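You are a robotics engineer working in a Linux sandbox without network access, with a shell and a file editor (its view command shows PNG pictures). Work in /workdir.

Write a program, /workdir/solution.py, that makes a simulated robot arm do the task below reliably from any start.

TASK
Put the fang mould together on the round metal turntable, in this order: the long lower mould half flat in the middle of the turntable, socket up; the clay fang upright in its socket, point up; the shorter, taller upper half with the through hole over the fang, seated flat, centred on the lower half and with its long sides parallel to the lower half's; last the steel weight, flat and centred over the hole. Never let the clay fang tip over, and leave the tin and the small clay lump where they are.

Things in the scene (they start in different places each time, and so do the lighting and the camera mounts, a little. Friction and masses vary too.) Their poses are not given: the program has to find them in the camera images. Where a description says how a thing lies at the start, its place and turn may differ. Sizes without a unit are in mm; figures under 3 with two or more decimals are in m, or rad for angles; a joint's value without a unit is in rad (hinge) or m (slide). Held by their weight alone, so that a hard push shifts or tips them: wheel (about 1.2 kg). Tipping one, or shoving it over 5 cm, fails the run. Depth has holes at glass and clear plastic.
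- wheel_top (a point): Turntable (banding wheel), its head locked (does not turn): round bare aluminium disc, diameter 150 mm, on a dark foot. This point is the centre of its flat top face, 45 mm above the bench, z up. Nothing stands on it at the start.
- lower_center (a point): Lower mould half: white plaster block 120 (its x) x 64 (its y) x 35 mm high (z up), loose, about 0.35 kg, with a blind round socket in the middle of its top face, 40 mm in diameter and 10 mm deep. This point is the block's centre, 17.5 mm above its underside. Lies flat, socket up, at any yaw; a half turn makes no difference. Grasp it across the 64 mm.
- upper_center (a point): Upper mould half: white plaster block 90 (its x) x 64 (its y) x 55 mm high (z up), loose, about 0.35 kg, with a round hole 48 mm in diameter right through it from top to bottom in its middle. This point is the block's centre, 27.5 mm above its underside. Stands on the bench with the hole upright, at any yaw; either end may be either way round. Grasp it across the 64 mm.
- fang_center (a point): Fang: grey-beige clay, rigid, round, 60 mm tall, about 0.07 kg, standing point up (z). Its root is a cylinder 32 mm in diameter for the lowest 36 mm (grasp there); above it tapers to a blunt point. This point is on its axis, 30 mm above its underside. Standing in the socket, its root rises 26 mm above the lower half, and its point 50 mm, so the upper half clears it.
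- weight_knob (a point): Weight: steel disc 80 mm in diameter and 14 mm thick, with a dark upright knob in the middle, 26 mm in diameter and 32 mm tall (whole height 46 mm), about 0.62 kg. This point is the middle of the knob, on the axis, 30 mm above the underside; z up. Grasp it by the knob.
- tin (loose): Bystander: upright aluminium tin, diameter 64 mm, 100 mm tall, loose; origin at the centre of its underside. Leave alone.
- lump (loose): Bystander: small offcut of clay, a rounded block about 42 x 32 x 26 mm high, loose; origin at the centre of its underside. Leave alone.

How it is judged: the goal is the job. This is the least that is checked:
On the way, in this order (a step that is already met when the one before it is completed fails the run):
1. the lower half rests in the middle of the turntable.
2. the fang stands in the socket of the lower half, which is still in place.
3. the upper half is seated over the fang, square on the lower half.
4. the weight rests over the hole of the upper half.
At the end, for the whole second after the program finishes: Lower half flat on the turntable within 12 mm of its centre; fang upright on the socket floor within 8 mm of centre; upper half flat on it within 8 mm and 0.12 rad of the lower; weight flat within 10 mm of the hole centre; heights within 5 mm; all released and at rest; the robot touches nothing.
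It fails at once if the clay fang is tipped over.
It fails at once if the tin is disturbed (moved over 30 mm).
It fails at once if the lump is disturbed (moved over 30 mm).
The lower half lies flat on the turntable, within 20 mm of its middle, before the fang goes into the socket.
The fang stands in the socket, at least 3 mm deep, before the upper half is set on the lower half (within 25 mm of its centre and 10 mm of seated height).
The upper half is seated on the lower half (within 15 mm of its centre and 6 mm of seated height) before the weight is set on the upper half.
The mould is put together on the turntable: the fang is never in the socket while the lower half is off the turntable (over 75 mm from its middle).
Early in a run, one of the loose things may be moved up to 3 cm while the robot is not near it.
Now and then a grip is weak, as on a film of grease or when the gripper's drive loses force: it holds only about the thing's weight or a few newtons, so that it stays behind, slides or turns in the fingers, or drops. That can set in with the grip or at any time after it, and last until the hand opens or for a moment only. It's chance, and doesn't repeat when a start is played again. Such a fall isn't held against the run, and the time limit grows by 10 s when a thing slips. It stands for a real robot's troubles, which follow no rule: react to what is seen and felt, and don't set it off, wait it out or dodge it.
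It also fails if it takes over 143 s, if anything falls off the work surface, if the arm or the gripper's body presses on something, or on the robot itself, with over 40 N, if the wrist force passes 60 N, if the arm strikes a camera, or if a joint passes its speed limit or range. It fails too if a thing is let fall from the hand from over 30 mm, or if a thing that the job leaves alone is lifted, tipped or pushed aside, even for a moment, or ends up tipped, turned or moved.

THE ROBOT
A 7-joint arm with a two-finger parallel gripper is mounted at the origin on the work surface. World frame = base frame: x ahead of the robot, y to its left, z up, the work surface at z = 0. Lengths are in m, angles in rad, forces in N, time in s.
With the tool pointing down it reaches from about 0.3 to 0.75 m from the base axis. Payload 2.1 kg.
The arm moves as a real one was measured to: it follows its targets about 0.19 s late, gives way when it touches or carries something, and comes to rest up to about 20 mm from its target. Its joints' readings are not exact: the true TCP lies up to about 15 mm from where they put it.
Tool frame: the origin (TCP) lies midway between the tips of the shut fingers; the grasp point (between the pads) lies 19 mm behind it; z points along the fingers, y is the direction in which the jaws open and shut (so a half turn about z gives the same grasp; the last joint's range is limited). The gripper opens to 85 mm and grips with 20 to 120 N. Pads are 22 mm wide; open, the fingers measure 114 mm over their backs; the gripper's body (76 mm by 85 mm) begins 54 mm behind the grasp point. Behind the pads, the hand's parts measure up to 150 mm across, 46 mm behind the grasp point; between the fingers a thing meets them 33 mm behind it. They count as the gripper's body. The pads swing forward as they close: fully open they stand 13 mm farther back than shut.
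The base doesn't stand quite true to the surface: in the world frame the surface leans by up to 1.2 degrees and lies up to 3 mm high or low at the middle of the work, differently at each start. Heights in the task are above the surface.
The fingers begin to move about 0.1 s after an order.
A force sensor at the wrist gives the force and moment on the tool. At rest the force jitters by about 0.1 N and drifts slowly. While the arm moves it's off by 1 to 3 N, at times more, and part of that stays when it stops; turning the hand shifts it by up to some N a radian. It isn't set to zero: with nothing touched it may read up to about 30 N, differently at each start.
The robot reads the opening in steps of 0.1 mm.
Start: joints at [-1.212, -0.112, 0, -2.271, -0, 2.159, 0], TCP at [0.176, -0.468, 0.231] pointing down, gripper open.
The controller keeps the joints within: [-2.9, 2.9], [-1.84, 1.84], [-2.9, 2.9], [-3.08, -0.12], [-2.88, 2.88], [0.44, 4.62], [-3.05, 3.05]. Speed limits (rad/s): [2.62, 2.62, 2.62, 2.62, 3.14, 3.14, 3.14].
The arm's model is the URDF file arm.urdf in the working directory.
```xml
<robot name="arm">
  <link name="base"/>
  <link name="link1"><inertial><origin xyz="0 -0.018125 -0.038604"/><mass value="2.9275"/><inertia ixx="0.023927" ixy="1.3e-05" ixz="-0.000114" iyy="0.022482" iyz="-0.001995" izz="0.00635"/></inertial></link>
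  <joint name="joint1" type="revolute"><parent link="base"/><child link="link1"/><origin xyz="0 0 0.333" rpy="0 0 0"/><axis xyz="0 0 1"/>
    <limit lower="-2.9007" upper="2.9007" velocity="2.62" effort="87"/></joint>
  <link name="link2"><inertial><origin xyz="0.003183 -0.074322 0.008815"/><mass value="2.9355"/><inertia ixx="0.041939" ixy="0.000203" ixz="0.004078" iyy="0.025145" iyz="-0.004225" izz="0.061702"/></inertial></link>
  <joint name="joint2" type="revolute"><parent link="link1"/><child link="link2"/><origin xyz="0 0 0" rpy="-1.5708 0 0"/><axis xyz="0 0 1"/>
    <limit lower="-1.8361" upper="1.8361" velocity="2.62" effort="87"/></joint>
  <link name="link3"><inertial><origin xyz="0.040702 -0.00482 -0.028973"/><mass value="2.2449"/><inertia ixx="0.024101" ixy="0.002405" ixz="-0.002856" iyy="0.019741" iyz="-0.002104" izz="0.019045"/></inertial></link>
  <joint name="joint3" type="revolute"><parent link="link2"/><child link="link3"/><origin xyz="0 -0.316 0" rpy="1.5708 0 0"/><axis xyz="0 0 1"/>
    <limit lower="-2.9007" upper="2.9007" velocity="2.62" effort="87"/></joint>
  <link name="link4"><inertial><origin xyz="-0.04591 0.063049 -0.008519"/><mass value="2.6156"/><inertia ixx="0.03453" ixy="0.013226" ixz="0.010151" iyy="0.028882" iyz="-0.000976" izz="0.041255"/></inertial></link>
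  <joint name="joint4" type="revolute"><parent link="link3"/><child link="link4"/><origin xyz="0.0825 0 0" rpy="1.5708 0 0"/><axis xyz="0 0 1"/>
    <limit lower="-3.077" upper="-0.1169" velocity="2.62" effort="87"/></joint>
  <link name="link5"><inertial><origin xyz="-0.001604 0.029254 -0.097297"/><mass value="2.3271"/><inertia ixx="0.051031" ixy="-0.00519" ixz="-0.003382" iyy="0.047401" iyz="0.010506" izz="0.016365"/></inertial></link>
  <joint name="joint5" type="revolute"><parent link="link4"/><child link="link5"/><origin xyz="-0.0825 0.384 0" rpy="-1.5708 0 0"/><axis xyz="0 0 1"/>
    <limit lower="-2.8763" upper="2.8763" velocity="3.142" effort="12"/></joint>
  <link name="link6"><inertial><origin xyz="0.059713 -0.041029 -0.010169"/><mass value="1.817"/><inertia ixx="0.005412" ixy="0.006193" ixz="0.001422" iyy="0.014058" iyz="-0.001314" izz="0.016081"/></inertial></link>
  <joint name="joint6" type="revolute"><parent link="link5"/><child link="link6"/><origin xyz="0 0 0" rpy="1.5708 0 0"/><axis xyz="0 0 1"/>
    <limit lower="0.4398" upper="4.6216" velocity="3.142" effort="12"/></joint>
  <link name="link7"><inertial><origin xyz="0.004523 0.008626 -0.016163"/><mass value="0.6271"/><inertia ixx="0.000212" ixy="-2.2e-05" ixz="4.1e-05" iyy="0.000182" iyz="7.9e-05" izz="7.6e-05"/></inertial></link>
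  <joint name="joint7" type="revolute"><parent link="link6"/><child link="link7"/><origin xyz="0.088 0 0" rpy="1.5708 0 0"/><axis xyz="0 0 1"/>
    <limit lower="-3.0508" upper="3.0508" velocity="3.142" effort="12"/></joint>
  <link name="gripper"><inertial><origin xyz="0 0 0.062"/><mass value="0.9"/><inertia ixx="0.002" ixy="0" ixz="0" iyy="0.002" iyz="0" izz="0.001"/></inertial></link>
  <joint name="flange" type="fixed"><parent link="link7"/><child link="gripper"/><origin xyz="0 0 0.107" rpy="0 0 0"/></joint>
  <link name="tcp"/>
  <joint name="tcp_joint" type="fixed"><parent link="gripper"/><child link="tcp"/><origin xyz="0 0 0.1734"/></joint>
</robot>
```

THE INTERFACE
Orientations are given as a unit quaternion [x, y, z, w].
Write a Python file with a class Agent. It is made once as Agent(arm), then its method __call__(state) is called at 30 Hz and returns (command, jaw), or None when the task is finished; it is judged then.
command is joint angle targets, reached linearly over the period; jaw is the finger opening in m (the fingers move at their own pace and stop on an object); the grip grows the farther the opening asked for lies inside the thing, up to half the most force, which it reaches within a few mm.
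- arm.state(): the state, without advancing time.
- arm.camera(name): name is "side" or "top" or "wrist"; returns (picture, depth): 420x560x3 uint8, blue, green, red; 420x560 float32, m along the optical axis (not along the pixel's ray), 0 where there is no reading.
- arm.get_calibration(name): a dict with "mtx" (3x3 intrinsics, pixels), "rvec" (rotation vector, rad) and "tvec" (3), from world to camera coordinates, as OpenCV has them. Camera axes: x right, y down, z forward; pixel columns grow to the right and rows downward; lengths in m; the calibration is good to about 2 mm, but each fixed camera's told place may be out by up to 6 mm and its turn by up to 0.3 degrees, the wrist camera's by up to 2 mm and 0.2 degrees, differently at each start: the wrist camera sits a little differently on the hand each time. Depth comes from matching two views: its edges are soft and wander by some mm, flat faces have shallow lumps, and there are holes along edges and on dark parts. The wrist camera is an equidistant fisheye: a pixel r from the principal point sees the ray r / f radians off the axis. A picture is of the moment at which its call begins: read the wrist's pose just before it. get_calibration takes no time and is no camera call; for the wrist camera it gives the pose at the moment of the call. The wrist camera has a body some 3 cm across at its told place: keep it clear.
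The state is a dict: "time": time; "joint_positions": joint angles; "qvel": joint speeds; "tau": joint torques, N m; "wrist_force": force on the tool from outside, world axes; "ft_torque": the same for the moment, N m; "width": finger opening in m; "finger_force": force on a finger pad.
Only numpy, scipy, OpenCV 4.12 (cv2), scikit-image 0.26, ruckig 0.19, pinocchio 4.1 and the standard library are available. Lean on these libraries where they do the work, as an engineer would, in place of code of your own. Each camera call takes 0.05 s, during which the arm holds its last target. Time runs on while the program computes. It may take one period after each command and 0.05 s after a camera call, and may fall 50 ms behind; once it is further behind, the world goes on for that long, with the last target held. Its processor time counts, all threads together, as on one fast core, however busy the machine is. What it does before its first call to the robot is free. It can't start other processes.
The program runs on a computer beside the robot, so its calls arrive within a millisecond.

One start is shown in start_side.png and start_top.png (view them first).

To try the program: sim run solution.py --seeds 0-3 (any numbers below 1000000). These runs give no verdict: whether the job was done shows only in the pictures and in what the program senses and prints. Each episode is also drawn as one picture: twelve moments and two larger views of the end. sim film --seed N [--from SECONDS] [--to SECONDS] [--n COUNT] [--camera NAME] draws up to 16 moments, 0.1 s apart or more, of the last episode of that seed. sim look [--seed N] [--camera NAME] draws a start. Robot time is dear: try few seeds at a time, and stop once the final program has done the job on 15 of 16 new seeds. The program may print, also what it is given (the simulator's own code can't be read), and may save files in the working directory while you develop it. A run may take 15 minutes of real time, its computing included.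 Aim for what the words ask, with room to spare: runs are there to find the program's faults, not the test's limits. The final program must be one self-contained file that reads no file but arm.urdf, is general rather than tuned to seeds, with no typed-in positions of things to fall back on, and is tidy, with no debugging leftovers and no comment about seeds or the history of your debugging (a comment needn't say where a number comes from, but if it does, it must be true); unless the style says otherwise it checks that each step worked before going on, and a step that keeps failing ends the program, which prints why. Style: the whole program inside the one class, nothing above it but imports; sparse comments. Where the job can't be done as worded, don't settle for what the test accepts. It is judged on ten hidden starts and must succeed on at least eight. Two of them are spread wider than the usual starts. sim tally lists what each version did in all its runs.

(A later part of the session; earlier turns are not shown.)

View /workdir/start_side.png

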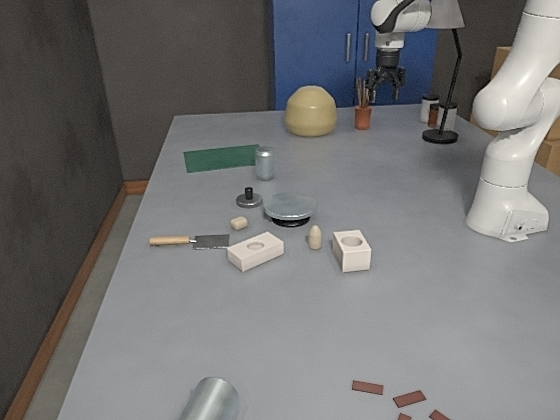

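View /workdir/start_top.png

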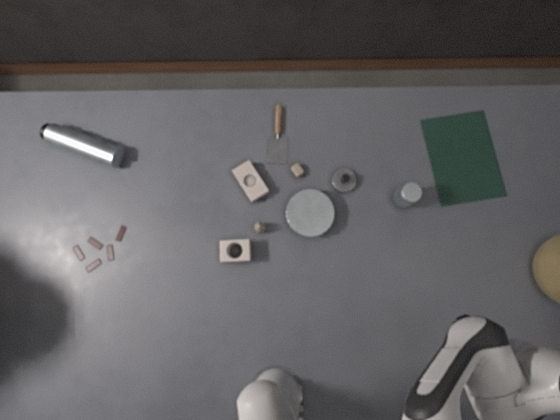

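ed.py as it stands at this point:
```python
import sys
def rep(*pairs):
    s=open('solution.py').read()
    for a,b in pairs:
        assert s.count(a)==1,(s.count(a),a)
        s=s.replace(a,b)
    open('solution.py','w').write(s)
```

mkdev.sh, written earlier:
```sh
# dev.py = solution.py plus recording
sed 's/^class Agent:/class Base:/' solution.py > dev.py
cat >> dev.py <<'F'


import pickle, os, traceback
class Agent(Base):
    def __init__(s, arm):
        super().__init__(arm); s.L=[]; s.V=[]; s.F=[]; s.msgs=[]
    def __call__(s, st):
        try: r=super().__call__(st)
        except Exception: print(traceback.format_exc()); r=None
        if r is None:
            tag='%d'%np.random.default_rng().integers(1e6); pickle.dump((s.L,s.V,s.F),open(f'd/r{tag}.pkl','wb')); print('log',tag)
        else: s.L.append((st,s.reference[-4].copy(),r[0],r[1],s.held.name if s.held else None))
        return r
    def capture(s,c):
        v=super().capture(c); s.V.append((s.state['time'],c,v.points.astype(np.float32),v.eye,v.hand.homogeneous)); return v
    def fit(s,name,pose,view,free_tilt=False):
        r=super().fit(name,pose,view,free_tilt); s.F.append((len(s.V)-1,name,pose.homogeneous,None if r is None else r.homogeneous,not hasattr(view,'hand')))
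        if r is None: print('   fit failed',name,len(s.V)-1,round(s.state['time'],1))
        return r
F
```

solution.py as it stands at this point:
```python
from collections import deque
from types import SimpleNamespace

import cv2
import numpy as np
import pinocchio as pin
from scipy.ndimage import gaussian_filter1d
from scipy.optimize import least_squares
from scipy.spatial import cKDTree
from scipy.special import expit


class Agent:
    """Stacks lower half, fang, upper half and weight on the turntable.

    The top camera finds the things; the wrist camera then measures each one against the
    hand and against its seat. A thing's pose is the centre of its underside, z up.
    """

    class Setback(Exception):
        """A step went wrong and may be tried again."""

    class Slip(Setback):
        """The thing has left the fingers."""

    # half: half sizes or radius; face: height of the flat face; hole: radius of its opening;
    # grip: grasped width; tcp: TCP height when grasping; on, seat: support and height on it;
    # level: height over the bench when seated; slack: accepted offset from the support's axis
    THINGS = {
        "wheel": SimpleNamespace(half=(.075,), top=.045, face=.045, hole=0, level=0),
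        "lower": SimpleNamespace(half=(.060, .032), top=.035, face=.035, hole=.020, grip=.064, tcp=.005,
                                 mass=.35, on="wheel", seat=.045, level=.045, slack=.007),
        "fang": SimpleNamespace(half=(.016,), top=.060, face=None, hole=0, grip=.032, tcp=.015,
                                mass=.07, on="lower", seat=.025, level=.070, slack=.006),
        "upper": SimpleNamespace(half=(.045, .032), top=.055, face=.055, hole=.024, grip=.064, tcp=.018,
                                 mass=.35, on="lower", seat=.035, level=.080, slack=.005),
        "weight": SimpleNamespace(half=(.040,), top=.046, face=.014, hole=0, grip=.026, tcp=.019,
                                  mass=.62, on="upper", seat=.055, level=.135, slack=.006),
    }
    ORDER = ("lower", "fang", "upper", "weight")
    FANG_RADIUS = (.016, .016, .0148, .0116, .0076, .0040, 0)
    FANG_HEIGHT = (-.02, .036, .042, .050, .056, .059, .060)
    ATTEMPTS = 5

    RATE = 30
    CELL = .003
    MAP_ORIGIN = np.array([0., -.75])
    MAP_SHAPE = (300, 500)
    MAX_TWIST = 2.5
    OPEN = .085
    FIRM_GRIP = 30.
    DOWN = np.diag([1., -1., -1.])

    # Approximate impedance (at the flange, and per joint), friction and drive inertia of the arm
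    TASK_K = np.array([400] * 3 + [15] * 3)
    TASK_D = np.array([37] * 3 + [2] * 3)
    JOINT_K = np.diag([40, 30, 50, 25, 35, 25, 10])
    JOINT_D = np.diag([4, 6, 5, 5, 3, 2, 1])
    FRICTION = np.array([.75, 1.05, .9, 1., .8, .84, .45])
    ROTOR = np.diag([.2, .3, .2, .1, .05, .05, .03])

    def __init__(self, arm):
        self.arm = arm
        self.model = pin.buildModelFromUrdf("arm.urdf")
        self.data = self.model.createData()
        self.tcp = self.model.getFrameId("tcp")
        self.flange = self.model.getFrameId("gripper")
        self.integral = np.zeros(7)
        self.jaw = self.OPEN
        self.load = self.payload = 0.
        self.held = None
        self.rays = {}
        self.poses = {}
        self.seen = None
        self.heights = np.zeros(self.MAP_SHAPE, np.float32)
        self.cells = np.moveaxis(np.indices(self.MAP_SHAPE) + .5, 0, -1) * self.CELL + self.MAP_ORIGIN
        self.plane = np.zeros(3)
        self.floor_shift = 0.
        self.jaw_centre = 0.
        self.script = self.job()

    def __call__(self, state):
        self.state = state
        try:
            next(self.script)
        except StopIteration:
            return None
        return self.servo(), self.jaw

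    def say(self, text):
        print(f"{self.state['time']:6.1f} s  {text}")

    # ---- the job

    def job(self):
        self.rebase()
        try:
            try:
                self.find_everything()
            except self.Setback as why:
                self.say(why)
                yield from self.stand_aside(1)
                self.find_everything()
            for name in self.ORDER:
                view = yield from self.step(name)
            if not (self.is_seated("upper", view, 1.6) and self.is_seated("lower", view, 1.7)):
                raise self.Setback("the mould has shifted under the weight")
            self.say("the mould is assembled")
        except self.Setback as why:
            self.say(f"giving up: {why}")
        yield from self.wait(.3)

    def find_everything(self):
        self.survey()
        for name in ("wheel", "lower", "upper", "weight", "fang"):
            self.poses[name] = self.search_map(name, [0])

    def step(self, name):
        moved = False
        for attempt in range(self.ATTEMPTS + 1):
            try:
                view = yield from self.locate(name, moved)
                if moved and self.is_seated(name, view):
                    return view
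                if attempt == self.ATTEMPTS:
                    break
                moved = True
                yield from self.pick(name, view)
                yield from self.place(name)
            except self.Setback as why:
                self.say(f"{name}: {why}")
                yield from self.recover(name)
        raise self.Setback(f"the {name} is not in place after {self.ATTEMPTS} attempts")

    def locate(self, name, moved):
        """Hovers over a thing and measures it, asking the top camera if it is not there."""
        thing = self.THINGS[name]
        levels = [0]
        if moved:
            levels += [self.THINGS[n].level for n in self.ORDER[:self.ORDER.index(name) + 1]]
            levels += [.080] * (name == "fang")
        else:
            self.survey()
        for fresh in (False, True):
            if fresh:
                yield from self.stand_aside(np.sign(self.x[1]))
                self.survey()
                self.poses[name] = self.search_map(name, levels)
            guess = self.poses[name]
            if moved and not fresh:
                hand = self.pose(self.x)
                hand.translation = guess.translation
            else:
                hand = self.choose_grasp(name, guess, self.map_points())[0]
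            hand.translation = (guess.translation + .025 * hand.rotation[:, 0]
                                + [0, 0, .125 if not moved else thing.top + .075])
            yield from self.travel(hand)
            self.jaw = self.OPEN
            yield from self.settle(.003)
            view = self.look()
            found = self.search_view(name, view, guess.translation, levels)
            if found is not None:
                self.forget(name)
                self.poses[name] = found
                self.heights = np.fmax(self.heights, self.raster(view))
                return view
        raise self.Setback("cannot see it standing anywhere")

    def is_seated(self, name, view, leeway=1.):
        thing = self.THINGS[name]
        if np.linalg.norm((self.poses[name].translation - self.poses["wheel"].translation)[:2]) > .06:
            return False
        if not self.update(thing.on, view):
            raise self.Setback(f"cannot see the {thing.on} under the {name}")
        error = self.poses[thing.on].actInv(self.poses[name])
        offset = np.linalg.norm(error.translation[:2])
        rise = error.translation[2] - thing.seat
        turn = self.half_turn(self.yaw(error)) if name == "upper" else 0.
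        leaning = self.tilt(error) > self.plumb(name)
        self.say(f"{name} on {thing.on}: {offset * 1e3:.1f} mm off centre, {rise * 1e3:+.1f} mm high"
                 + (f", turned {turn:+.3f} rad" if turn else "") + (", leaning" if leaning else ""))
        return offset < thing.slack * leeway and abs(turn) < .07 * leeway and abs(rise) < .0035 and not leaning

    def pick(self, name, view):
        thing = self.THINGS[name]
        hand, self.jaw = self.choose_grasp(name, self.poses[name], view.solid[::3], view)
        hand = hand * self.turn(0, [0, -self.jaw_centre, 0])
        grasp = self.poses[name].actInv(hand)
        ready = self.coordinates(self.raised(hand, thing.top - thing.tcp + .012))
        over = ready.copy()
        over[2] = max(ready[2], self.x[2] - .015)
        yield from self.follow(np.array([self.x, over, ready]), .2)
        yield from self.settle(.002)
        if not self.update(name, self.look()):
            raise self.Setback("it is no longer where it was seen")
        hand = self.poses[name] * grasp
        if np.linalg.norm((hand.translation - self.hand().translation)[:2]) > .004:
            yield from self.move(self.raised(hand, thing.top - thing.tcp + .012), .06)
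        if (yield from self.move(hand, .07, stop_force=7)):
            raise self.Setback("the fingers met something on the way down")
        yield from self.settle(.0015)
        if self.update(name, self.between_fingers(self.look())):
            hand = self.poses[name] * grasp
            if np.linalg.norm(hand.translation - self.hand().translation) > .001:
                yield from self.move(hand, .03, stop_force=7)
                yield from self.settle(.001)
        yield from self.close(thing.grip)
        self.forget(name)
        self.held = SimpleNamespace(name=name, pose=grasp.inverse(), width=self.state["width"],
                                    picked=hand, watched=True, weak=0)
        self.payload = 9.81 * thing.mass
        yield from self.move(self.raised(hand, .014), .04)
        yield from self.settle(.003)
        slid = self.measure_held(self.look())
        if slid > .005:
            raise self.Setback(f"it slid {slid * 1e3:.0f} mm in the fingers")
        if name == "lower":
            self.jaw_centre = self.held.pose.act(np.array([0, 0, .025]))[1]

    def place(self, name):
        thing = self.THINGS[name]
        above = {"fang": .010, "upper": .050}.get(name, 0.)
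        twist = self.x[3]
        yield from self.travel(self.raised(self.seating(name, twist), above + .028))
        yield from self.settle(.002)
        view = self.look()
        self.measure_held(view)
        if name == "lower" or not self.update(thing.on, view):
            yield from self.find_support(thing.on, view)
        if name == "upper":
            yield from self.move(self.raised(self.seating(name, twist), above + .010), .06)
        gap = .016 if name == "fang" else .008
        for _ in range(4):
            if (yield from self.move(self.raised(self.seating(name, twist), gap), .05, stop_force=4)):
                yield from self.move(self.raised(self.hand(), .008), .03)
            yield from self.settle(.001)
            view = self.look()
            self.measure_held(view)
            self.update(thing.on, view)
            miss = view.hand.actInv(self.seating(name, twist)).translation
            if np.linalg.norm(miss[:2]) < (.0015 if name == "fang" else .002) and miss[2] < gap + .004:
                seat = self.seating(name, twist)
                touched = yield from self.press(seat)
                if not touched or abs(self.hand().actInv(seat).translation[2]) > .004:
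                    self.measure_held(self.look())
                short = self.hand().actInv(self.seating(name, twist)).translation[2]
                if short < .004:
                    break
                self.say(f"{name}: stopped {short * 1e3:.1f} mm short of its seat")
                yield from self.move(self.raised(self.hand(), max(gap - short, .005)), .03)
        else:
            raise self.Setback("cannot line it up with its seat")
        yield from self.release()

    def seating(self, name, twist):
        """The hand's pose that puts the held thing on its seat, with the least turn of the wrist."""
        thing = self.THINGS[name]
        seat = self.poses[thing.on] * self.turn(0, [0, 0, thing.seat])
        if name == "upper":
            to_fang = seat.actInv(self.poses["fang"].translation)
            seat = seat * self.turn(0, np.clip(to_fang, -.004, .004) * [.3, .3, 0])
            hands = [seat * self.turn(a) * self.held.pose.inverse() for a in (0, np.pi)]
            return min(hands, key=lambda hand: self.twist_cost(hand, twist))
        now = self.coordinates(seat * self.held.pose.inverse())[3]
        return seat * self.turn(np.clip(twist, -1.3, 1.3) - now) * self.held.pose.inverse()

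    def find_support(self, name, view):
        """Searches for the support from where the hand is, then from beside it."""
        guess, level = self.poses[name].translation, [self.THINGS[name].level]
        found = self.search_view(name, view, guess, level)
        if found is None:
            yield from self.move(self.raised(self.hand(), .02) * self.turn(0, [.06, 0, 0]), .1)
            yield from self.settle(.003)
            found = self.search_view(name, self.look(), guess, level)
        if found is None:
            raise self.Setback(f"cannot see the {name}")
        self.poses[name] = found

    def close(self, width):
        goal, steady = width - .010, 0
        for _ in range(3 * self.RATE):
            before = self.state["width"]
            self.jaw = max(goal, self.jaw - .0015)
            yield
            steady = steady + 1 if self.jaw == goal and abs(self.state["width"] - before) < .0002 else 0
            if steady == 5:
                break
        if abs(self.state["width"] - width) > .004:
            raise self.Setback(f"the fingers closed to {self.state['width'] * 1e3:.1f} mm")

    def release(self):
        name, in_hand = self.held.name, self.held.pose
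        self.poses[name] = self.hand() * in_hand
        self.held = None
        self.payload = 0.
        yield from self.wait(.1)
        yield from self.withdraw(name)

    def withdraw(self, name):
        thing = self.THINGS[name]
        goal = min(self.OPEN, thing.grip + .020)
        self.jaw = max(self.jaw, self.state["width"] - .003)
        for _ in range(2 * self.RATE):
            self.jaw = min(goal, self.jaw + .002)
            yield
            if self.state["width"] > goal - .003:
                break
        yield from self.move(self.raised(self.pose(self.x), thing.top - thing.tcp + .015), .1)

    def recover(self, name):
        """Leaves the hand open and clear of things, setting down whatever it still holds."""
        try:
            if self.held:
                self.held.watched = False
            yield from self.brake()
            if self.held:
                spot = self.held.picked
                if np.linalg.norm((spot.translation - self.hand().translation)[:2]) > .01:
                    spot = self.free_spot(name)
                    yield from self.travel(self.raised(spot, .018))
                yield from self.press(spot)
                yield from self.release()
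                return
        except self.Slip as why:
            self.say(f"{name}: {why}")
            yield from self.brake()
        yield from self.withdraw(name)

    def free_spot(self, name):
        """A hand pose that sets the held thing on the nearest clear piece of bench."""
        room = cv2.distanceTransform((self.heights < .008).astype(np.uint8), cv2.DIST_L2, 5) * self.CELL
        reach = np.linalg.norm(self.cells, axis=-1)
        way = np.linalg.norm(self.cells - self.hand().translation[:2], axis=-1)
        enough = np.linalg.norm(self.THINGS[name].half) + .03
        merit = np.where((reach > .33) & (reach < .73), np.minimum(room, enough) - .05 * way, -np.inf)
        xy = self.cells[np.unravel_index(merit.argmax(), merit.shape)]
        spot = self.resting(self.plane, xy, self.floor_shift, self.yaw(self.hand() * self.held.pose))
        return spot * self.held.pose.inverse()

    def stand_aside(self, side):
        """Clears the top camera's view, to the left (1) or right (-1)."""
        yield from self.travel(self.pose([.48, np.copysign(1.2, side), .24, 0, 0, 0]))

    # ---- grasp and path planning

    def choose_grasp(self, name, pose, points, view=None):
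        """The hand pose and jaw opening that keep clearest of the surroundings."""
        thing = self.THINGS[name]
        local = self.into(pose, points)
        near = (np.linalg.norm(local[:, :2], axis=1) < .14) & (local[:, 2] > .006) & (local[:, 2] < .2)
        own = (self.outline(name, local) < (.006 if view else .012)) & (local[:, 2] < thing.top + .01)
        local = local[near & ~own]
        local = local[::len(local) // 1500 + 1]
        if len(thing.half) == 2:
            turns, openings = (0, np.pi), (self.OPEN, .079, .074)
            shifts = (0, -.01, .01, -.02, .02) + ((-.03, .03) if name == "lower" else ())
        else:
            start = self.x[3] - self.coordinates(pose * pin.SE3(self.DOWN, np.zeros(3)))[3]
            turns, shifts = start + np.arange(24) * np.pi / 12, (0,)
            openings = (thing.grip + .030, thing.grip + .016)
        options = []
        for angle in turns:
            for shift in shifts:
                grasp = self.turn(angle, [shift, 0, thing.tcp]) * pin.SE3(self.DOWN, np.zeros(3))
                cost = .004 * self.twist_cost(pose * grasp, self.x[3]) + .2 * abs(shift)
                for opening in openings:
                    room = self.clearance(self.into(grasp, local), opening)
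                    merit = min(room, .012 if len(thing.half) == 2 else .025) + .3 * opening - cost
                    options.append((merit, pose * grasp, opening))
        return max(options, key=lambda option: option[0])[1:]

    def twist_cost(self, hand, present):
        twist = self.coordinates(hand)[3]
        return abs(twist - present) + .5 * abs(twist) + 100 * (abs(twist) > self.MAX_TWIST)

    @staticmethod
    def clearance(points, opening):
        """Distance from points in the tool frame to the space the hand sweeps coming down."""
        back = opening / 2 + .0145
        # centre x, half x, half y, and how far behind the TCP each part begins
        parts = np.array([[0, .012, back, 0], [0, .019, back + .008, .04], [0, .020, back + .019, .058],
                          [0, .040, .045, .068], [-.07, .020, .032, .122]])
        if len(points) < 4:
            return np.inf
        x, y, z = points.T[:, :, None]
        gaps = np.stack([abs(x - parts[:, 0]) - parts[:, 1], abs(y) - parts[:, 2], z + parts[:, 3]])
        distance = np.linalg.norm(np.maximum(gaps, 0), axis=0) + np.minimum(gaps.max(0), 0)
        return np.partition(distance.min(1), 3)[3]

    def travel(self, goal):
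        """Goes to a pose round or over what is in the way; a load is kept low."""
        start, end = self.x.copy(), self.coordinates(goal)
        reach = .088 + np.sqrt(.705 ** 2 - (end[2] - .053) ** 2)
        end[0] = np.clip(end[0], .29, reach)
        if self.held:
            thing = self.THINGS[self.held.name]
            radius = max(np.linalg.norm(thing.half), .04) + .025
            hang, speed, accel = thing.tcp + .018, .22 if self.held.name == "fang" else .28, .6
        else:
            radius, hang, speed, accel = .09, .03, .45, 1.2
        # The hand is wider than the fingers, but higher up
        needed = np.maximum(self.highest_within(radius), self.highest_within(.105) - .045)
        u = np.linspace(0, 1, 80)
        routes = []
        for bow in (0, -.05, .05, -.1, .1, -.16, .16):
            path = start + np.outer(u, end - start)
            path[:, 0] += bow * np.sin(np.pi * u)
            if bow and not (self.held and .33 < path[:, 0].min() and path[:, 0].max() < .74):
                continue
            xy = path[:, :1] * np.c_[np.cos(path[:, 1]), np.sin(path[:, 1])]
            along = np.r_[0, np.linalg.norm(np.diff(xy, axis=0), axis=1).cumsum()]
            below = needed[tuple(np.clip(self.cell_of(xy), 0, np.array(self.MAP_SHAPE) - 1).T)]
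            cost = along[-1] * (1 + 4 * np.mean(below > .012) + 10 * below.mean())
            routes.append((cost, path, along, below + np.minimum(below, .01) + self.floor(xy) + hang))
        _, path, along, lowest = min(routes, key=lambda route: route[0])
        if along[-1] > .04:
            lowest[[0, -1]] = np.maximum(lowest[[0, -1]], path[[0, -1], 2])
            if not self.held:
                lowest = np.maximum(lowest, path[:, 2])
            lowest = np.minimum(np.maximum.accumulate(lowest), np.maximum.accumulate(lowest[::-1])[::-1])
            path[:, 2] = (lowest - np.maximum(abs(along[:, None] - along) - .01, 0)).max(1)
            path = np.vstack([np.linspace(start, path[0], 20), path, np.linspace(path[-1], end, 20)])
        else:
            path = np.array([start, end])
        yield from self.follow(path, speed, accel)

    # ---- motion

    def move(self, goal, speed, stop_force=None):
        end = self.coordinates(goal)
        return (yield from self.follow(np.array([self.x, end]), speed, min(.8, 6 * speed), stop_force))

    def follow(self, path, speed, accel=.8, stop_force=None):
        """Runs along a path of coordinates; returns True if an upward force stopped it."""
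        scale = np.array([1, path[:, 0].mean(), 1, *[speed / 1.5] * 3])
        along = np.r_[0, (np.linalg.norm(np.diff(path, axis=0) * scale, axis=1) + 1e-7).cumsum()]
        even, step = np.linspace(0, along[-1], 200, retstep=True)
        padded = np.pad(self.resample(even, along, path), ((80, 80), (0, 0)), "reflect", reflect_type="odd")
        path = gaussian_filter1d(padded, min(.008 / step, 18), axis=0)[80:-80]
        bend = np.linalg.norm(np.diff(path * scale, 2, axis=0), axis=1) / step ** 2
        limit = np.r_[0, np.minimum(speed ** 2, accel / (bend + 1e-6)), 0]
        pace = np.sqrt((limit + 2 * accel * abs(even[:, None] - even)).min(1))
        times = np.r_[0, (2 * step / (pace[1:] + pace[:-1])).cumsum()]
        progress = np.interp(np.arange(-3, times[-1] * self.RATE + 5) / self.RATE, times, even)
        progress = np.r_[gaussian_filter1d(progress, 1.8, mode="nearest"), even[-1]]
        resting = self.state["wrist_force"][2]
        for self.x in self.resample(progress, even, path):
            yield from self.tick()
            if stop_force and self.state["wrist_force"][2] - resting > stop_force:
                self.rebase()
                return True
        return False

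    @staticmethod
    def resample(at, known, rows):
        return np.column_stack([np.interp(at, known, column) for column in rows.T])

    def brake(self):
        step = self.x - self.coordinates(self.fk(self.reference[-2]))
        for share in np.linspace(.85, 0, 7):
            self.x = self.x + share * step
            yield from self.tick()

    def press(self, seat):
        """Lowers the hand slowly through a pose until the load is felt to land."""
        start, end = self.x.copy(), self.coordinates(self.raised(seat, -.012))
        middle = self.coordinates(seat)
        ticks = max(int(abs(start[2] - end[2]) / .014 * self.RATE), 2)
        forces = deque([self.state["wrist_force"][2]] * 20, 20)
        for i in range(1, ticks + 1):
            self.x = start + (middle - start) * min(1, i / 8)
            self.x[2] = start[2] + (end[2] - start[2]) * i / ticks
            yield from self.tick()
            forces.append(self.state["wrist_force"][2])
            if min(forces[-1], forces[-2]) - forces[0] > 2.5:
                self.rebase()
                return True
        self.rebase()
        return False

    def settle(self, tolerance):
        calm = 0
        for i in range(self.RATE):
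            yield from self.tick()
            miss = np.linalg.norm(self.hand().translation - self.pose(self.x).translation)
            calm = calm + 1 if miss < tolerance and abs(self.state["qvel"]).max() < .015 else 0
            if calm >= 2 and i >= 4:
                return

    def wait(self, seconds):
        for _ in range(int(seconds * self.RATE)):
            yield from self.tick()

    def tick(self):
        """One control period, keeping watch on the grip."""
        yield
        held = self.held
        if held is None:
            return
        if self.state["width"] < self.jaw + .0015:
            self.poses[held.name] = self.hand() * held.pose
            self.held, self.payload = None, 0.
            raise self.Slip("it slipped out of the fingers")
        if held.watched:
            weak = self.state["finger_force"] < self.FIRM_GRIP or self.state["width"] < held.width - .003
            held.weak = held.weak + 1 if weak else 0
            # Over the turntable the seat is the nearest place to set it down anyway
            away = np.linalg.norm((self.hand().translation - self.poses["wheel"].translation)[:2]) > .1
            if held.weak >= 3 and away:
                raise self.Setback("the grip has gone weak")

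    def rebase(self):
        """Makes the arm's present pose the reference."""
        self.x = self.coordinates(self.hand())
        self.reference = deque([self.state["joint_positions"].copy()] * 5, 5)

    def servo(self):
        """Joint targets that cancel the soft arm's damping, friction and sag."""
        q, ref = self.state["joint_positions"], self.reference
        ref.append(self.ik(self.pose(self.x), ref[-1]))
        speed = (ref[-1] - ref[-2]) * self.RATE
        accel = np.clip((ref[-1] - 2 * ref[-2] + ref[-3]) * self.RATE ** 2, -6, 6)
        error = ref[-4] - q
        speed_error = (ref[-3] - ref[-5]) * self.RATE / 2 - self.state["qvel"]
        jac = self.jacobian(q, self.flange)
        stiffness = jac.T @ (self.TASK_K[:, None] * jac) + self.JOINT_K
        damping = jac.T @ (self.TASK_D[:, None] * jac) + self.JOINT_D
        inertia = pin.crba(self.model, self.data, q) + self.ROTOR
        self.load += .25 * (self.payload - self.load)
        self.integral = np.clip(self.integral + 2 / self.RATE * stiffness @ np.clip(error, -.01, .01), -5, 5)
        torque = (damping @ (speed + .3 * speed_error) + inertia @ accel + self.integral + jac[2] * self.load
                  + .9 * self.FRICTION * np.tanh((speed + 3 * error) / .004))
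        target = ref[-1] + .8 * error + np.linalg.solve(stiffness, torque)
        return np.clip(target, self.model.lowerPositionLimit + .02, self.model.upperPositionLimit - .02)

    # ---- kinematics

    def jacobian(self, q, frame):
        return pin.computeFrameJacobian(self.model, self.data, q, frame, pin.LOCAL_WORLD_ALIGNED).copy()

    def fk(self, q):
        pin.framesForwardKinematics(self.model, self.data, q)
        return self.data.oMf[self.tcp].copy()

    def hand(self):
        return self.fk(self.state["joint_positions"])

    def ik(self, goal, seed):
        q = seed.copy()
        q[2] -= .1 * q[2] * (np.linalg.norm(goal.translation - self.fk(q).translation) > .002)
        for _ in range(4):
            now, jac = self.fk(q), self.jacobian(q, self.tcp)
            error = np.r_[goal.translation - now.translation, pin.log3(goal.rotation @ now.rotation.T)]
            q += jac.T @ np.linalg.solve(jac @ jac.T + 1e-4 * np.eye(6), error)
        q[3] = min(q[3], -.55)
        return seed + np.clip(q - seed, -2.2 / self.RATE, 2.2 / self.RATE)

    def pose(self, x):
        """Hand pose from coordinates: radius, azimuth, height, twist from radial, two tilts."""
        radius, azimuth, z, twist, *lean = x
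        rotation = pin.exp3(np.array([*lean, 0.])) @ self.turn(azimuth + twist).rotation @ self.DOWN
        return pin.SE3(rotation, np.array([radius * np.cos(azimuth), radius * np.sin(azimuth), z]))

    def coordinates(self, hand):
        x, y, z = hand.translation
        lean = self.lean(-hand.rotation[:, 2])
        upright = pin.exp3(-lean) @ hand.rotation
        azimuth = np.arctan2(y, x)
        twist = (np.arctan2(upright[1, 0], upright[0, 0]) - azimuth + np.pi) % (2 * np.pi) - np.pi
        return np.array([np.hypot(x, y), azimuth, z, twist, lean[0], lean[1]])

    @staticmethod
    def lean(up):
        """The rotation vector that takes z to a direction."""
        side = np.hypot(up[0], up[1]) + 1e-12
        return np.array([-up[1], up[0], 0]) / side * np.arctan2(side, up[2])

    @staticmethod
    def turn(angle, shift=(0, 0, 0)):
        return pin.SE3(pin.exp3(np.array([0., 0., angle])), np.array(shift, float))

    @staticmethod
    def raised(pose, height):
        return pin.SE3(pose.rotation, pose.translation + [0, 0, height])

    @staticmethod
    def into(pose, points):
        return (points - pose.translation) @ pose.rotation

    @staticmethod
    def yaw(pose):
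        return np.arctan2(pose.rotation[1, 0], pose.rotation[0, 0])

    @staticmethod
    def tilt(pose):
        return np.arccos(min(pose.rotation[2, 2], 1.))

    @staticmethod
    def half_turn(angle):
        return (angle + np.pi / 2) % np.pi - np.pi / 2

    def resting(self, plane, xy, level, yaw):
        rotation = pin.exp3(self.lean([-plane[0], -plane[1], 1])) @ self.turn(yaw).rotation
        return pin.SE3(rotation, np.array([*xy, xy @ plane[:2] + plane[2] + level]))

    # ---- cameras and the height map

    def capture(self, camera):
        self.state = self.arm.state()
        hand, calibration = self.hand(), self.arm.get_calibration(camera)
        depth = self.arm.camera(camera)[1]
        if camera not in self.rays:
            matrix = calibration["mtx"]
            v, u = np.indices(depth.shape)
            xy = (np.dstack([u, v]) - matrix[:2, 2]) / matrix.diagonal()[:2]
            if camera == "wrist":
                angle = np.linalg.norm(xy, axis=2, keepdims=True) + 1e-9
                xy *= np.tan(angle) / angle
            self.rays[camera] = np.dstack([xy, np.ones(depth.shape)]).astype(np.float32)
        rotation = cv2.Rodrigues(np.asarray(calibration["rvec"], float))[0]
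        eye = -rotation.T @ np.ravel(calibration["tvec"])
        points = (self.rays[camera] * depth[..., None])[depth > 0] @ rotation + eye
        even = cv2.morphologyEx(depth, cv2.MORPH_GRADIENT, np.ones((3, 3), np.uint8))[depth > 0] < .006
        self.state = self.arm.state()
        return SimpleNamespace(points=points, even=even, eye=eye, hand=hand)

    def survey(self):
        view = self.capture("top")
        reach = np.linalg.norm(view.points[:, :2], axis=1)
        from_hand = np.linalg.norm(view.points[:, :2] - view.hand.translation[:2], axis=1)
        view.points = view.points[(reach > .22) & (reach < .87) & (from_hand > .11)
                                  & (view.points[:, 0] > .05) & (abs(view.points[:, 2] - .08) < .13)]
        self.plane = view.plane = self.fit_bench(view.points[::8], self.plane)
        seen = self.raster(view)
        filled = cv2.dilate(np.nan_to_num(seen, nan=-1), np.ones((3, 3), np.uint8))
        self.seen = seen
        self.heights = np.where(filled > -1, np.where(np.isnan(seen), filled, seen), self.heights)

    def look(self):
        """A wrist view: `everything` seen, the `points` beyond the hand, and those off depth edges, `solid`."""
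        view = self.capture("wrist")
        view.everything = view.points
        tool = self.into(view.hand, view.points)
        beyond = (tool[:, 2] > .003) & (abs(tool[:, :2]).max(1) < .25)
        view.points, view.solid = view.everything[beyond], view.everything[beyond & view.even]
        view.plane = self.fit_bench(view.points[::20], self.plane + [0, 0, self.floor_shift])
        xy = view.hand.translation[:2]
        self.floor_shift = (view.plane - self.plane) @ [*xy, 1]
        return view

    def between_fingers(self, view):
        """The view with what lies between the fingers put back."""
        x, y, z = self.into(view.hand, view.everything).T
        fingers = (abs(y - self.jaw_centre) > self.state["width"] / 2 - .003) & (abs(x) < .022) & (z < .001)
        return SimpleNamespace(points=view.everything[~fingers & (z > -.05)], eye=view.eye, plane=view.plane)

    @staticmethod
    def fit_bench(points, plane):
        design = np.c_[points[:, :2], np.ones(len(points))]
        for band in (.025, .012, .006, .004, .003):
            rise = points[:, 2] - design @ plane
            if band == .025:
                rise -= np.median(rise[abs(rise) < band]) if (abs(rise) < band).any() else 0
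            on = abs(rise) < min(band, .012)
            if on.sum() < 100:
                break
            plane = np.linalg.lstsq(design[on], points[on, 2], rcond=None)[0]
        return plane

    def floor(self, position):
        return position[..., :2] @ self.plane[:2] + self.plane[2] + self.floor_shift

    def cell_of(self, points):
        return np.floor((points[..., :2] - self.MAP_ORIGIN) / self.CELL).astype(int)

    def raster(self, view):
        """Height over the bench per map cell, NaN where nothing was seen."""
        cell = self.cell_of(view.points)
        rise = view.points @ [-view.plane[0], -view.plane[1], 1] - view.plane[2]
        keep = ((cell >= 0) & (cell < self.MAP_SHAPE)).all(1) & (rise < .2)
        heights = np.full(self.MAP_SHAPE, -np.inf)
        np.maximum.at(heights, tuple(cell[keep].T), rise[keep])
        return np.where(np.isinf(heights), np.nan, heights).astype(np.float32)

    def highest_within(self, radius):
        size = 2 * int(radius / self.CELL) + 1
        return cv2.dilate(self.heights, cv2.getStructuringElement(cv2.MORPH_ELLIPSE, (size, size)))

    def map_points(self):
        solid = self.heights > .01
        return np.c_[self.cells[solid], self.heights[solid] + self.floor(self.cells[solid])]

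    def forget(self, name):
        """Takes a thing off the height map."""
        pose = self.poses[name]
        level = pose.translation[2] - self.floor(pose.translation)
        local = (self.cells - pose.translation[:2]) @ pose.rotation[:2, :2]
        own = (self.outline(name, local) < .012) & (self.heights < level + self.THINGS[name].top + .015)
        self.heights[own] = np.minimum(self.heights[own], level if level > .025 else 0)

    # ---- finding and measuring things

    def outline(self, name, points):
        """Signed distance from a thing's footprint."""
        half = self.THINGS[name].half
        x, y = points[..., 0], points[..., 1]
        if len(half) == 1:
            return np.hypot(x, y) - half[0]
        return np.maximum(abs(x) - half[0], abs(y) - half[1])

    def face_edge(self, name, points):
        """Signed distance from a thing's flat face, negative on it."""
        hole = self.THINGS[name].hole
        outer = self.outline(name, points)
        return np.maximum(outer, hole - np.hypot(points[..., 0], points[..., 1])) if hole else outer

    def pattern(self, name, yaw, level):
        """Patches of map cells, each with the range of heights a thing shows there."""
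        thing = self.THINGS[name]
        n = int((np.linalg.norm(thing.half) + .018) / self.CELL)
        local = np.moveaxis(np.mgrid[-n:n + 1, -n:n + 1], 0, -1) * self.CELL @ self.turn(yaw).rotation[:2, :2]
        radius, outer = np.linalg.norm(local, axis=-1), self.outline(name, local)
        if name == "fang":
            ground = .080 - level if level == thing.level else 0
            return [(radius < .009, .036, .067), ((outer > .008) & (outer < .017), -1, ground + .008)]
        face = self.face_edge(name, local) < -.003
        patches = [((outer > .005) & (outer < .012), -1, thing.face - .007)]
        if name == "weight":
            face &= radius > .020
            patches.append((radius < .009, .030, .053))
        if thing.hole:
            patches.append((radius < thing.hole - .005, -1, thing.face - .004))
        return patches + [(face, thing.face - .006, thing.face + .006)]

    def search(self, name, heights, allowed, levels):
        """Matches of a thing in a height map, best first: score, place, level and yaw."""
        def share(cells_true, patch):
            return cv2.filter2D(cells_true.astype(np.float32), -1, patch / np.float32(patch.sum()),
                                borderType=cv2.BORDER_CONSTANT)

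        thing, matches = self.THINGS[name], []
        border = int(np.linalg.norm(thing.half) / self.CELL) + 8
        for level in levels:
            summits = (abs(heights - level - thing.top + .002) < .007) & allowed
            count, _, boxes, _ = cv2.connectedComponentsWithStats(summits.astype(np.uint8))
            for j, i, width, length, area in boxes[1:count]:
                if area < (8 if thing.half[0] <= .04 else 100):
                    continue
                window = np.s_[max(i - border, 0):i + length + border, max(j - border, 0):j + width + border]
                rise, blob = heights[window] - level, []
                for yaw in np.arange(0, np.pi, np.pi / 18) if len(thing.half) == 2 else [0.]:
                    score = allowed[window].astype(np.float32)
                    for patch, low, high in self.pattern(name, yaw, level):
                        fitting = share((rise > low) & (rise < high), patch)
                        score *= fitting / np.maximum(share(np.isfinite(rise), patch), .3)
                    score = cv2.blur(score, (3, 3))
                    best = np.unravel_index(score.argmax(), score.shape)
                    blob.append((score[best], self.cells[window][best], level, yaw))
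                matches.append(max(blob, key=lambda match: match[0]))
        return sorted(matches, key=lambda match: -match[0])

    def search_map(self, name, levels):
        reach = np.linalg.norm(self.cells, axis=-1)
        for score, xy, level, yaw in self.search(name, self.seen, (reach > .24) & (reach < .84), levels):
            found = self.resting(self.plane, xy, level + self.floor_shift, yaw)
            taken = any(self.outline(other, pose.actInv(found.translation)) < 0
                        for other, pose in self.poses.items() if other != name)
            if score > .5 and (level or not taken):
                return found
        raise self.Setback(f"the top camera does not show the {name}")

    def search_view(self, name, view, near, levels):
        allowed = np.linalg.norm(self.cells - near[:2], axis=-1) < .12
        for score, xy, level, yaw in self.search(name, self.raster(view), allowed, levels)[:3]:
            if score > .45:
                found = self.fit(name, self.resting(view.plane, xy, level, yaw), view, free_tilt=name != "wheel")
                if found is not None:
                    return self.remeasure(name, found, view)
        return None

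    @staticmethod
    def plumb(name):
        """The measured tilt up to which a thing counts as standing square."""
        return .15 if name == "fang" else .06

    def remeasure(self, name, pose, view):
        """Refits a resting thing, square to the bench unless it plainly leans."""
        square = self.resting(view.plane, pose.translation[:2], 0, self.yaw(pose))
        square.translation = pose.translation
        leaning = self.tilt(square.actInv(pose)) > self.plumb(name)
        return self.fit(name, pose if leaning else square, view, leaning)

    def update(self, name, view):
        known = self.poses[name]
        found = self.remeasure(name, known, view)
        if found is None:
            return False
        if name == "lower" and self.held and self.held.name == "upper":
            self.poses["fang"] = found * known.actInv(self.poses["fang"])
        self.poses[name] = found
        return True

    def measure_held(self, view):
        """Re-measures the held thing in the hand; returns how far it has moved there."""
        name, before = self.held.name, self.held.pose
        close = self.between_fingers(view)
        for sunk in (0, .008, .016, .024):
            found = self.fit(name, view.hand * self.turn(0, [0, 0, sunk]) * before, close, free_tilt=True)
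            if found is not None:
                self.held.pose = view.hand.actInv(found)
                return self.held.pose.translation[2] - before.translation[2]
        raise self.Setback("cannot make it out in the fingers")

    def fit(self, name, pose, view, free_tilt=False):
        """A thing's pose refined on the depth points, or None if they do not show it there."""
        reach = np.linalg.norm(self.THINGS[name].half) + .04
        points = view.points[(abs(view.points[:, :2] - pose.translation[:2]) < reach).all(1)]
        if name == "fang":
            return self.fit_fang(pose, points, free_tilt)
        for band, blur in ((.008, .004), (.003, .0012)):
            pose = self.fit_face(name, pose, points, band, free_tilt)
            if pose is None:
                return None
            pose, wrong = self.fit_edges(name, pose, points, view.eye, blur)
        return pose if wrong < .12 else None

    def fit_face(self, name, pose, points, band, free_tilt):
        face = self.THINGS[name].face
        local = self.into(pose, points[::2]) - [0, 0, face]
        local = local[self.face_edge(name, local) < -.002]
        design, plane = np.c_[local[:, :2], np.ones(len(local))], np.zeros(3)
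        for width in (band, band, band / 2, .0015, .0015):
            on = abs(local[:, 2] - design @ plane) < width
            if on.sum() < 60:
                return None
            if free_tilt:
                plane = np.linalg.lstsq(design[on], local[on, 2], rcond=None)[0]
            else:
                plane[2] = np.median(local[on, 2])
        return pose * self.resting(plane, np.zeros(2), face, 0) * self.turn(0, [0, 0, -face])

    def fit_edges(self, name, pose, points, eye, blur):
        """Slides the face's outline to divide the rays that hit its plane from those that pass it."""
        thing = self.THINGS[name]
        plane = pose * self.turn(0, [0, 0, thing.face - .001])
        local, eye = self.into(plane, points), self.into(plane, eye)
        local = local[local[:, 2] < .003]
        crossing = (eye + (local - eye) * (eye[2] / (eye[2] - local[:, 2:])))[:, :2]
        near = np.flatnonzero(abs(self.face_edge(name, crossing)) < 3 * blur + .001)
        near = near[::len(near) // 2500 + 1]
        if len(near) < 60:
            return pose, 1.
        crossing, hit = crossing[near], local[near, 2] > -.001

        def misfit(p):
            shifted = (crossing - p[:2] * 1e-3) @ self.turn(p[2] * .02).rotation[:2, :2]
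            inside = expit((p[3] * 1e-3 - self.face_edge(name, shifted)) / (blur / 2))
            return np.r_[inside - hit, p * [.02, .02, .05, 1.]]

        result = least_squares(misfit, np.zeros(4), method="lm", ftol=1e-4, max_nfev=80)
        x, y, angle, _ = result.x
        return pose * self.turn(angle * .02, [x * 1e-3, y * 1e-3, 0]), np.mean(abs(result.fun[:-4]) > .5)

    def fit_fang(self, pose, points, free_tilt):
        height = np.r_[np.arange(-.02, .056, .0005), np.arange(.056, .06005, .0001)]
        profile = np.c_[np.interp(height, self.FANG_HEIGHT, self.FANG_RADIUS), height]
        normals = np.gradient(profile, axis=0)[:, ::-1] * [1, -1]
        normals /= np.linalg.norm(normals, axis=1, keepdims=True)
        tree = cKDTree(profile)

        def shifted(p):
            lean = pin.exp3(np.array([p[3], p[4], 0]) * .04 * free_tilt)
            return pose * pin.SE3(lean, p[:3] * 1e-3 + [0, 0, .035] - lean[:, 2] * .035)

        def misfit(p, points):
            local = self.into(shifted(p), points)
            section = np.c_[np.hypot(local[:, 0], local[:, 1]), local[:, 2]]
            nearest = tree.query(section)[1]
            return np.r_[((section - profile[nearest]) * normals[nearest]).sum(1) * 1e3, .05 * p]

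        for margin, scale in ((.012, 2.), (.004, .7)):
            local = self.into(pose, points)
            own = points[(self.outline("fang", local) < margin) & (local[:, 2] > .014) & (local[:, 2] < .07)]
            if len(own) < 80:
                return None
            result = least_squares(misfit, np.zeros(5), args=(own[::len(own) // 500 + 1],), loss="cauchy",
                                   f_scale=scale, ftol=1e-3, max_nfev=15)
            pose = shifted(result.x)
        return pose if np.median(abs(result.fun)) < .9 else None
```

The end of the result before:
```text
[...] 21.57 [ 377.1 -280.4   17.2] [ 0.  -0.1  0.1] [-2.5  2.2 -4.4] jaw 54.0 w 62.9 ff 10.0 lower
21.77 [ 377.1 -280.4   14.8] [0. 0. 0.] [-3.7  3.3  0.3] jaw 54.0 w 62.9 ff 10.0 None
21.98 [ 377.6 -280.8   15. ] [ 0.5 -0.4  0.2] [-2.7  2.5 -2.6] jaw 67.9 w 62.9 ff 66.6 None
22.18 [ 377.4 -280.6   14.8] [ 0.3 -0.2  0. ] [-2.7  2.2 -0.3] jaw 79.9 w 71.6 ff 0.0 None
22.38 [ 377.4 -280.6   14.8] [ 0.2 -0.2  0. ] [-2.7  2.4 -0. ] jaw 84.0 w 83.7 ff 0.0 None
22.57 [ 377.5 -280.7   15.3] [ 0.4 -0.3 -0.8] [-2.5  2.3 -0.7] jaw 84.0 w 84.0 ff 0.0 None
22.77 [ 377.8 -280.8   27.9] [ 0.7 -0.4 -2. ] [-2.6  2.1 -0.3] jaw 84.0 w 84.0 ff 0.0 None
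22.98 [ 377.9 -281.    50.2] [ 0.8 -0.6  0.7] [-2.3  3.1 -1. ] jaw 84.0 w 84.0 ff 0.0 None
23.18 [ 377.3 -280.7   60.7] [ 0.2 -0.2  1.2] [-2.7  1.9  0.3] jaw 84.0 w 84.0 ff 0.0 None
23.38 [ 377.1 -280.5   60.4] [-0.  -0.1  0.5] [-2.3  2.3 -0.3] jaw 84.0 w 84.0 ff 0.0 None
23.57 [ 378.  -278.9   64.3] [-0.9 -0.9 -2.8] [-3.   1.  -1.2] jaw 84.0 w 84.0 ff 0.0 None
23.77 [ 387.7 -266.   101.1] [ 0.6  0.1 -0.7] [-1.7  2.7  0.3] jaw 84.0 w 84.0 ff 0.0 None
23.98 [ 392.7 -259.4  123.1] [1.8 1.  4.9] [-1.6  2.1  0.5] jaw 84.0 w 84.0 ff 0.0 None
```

```bash
cd /workdir; cp solution.py old.py; python - <<'E'
from ed import rep
s=open('solution.py').read()
def between(a,b): i=s.index(a);return s[i:s.index(b,i)]
rep(
(between("        points = (self.rays[camera]","        self.plane = view.plane ="),'''        cloud = (self.rays[camera] * depth[..., None]) @ rotation + eye
        self.state = self.arm.state()
        return SimpleNamespace(cloud=cloud, depth=depth, eye=eye, hand=hand)

    @staticmethod
    def clear_of(view, robot):
        """Pixels with depth, away from the robot and the false depths along its edges."""
        valid = view.depth > 0
        return valid & (cv2.dilate((robot & valid).astype(np.uint8), np.ones((11, 11), np.uint8)) == 0)

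    def survey(self):
        view = self.capture("top")
        x, y, z = np.moveaxis(view.cloud, -1, 0)
        reach = np.hypot(x, y)
        by_hand = np.hypot(x - view.hand.translation[0], y - view.hand.translation[1]) < .11
        robot = (z > .21) | by_hand | (reach < .2)
        view.points = view.cloud[self.clear_of(view, robot) & (reach < .87) & (x > .05) & (z > -.05)]
'''),
(between("        view.everything = view.points","        view.plane = self.fit_bench(view.points[::20]"),'''        tool = self.into(view.hand, view.cloud)
        beyond = self.clear_of(view, tool[..., 2] < .003) & (abs(tool[..., :2]).max(-1) < .25)
        even = cv2.morphologyEx(view.depth, cv2.MORPH_GRADIENT, np.ones((3, 3), np.uint8)) < .006
        view.everything = view.cloud[view.depth > 0]
        view.points, view.solid = view.cloud[beyond], view.cloud[beyond & even]
'''),
("FIRM_GRIP = 30.","FIRM_GRIP = 40."),
(", watched=True, weak=0)",", watched=True)"),
('''            held.weak = held.weak + 1 if weak else 0
''',''),
("if held.weak >= 3 and away:","if weak and away:"),
('''            thing = self.THINGS[self.held.name]
            radius = max(np.linalg.norm(thing.half), .04) + .025
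            hang, speed, accel = thing.tcp + .018, .22 if self.held.name == "fang" else .28, .6
''','''            radius = max(np.linalg.norm(self.THINGS[self.held.name].half), .04) + .025
            hang = self.held.pose.translation[2] + .018
            speed, accel = .22 if self.held.name == "fang" else .28, .6
'''),
('''                    spot = self.free_spot(name)
''','''                    with suppress(self.Setback):
                        self.measure_held(self.look())
                    spot = self.free_spot(name)
'''),
("from types import","from contextlib import suppress\nfrom types import"),
)
E
cat > t2.py <<'E'
import pickle,numpy as np,cv2,old,solution
class Arm:
    def state(s): return s.st
    def get_calibration(s,n): return s.c
    def camera(s,n): return None,s.dep
arm=Arm();rows=[]
for tag,T in [('164437',58),('396588',116)]:
  L,V,F=pickle.load(open(f'd/r{tag}.pkl','rb'));o=[]
  for M in old,solution:
    a=M.Agent(arm)
    for st,n,c,im,d in V:
        if st['time']>T: break
        arm.st,arm.c,arm.dep=st,c,(d/2e4).astype(np.float32)
        if n=='top': a.survey()
        elif st['width']>.05 and st['finger_force']==0 and a.fk(st['joint_positions']).translation[2]>.11:
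            v=a.look();a.heights=np.fmax(a.heights,a.raster(v))
    o.append(cv2.applyColorMap((cv2.dilate(a.heights,np.ones((2,2)))/.2*255).clip(0,255).astype(np.uint8),cv2.COLORMAP_TURBO)[::-1,::-1])
  rows.append(np.hstack(o))
cv2.imwrite('d/a.png',cv2.resize(np.vstack(rows),None,fx=1.6,fy=1.6))
E
python t2.py
```

View /workdir/d/a.png

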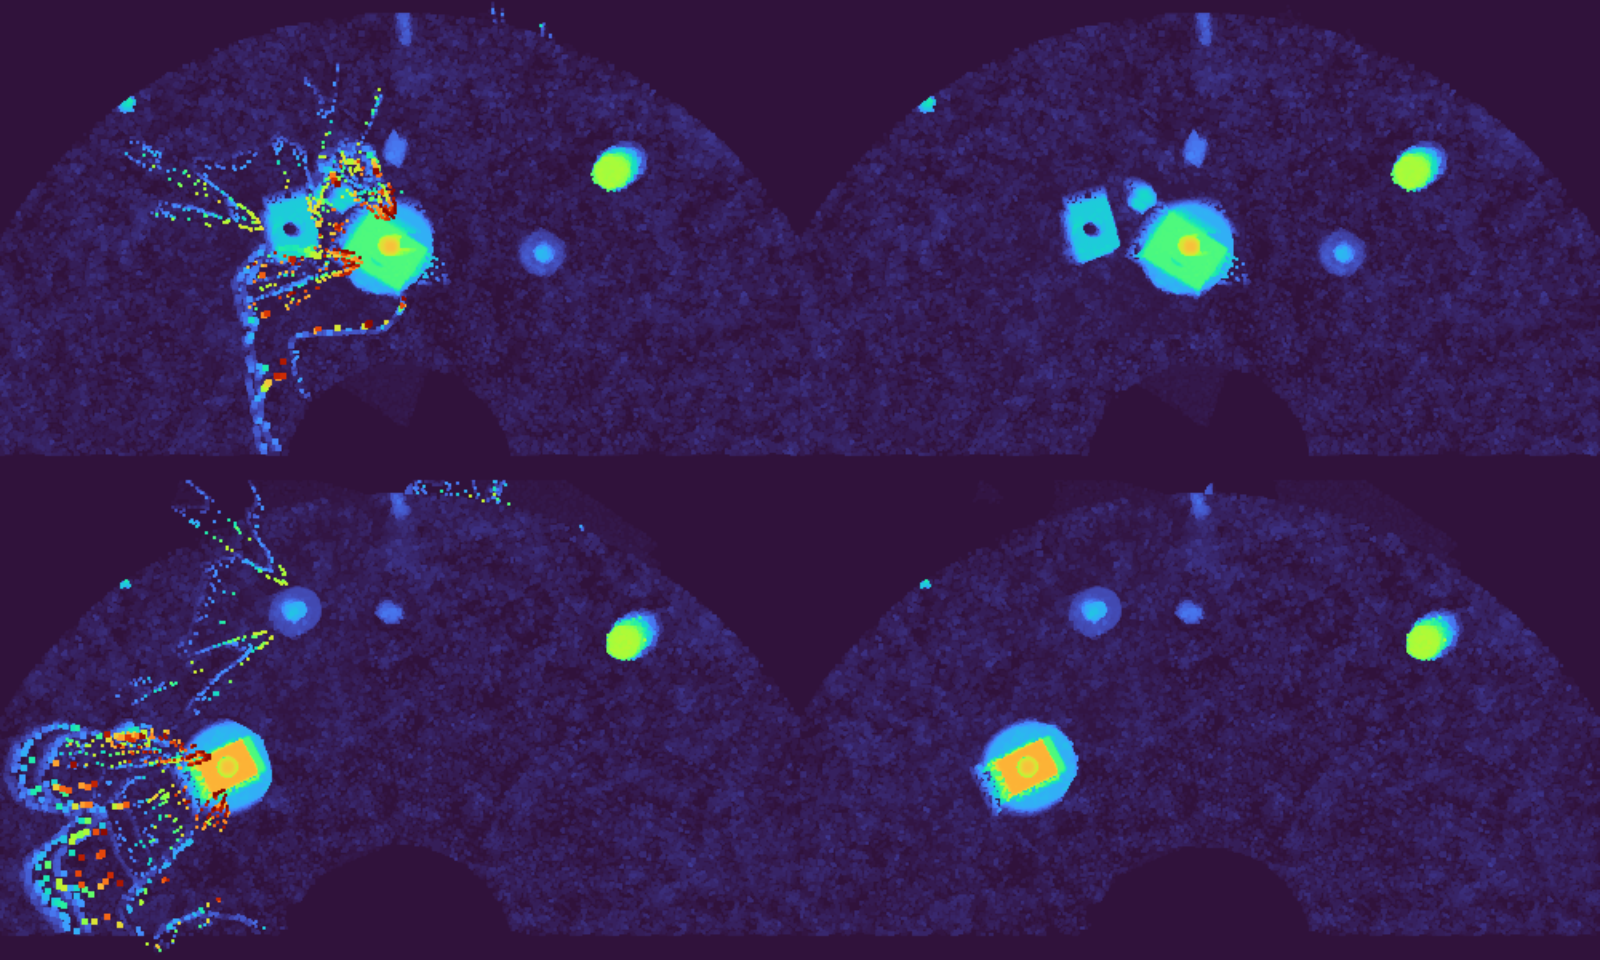

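```bash
cd /workdir; rm d/r*.pkl; python - <<'E'
from ed import rep
rep(
("    MAX_TWIST = 2.5\n","    BENCH_NOISE = .012\n    MAX_TWIST = 2.5\n"),
("(self.heights < .008)","(self.heights < self.BENCH_NOISE)"),
("solid = self.heights > .01\n","solid = self.heights > self.BENCH_NOISE\n"),
("self.highest_within(.105) - .045)\n","self.highest_within(.105) - .045)\n        needed[needed < self.BENCH_NOISE] = 0\n"),
("np.mean(below > .012)","np.mean(below > 0)"),
("translation[2] + .018","translation[2] + .022"),
("np.minimum(below, .01)","np.minimum(below, .006)"),
)
E
sh mkdev.sh
for f in inj1 inj2; do sed -n '/^class Agent(Rec)/,$p' $f.py > tail.txt; sed 's/^class Agent(Base)/class Rec(Base)/' dev.py > $f.py; cat tail.txt >> $f.py; done
sed -i "s/    PLAN=.*/    PLAN={'lower':('drop','early'),'fang':('weak','early'),'upper':('drop',.003)}/" inj1.py
sed -i "s/    PLAN=.*/    PLAN={'upper':('drop','early'),'weight':('drop',.012)}/" inj2.py
sim run inj1.py --seeds 11 ; sim run inj2.py --seeds 12
```

```text
seed 11: ran (104.59 s, 4.26 s of it while the program computed)
  peaks (forces smoothed over 0.04 s; joint_speed as a share of its limit): {'wrist_N': 7.6, 'joint_speed': 0.4}
  printed:
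    INJECT lower drop 9.4 [ 0.562 -0.012  0.065]
       9.8 s  lower: it slipped out of the fingers
      26.1 s  lower on wheel: 0.5 mm off centre, +0.0 mm high
    INJECT fang weak 34.5 [ 0.608 -0.199  0.041]
      34.5 s  fang: the grip has gone weak
      53.7 s  fang on lower: 1.1 mm off centre, -0.2 mm high
    INJECT upper drop 65.7 [ 0.288 -0.32   0.179]
      66.1 s  upper: it slipped out of the fingers
      86.6 s  upper on lower: 1.1 mm off centre, -0.2 mm high, turned +0.005 rad
     102.9 s  weight on upper: 1.1 mm off centre, +0.1 mm high
     102.9 s  upper on lower: 0.4 mm off centre, -0.2 mm high, turned +0.006 rad
     102.9 s  lower on wheel: 2.6 mm off centre, +0.1 mm high
     102.9 s  the mould is assembled
    log 720026
seed 11 drawn, picture: /workdir/pics/film_21_11.png
1 run
seed 12: ran (86.48 s, 3.62 s of it while the program computed)
  peaks (forces smoothed over 0.04 s; joint_speed as a share of its limit): {'wrist_N': 6.82, 'joint_speed': 0.31}
  printed:
      17.3 s  lower on wheel: 0.1 mm off centre, -0.1 mm high
      24.3 s  fang: the grip has gone weak
      43.4 s  fang on lower: 1.3 mm off centre, -0.2 mm high
    INJECT upper drop 51.7 [0.457 0.087 0.079]
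      52.1 s  upper: it slipped out of the fingers
      71.7 s  upper on lower: 0.9 mm off centre, -0.3 mm high, turned +0.010 rad
    INJECT weight drop 81.2 [0.426 0.343 0.186]
      81.7 s  weight: it slipped out of the fingers
      84.7 s  weight on upper: 4.3 mm off centre, -0.1 mm high
      84.7 s  upper on lower: 1.0 mm off centre, -0.1 mm high, turned +0.006 rad
      84.7 s  lower on wheel: 0.7 mm off centre, -0.1 mm high
      84.7 s  the mould is assembled
    log 77442
seed 12 drawn, picture: /workdir/pics/film_22_12.png
1 run
```

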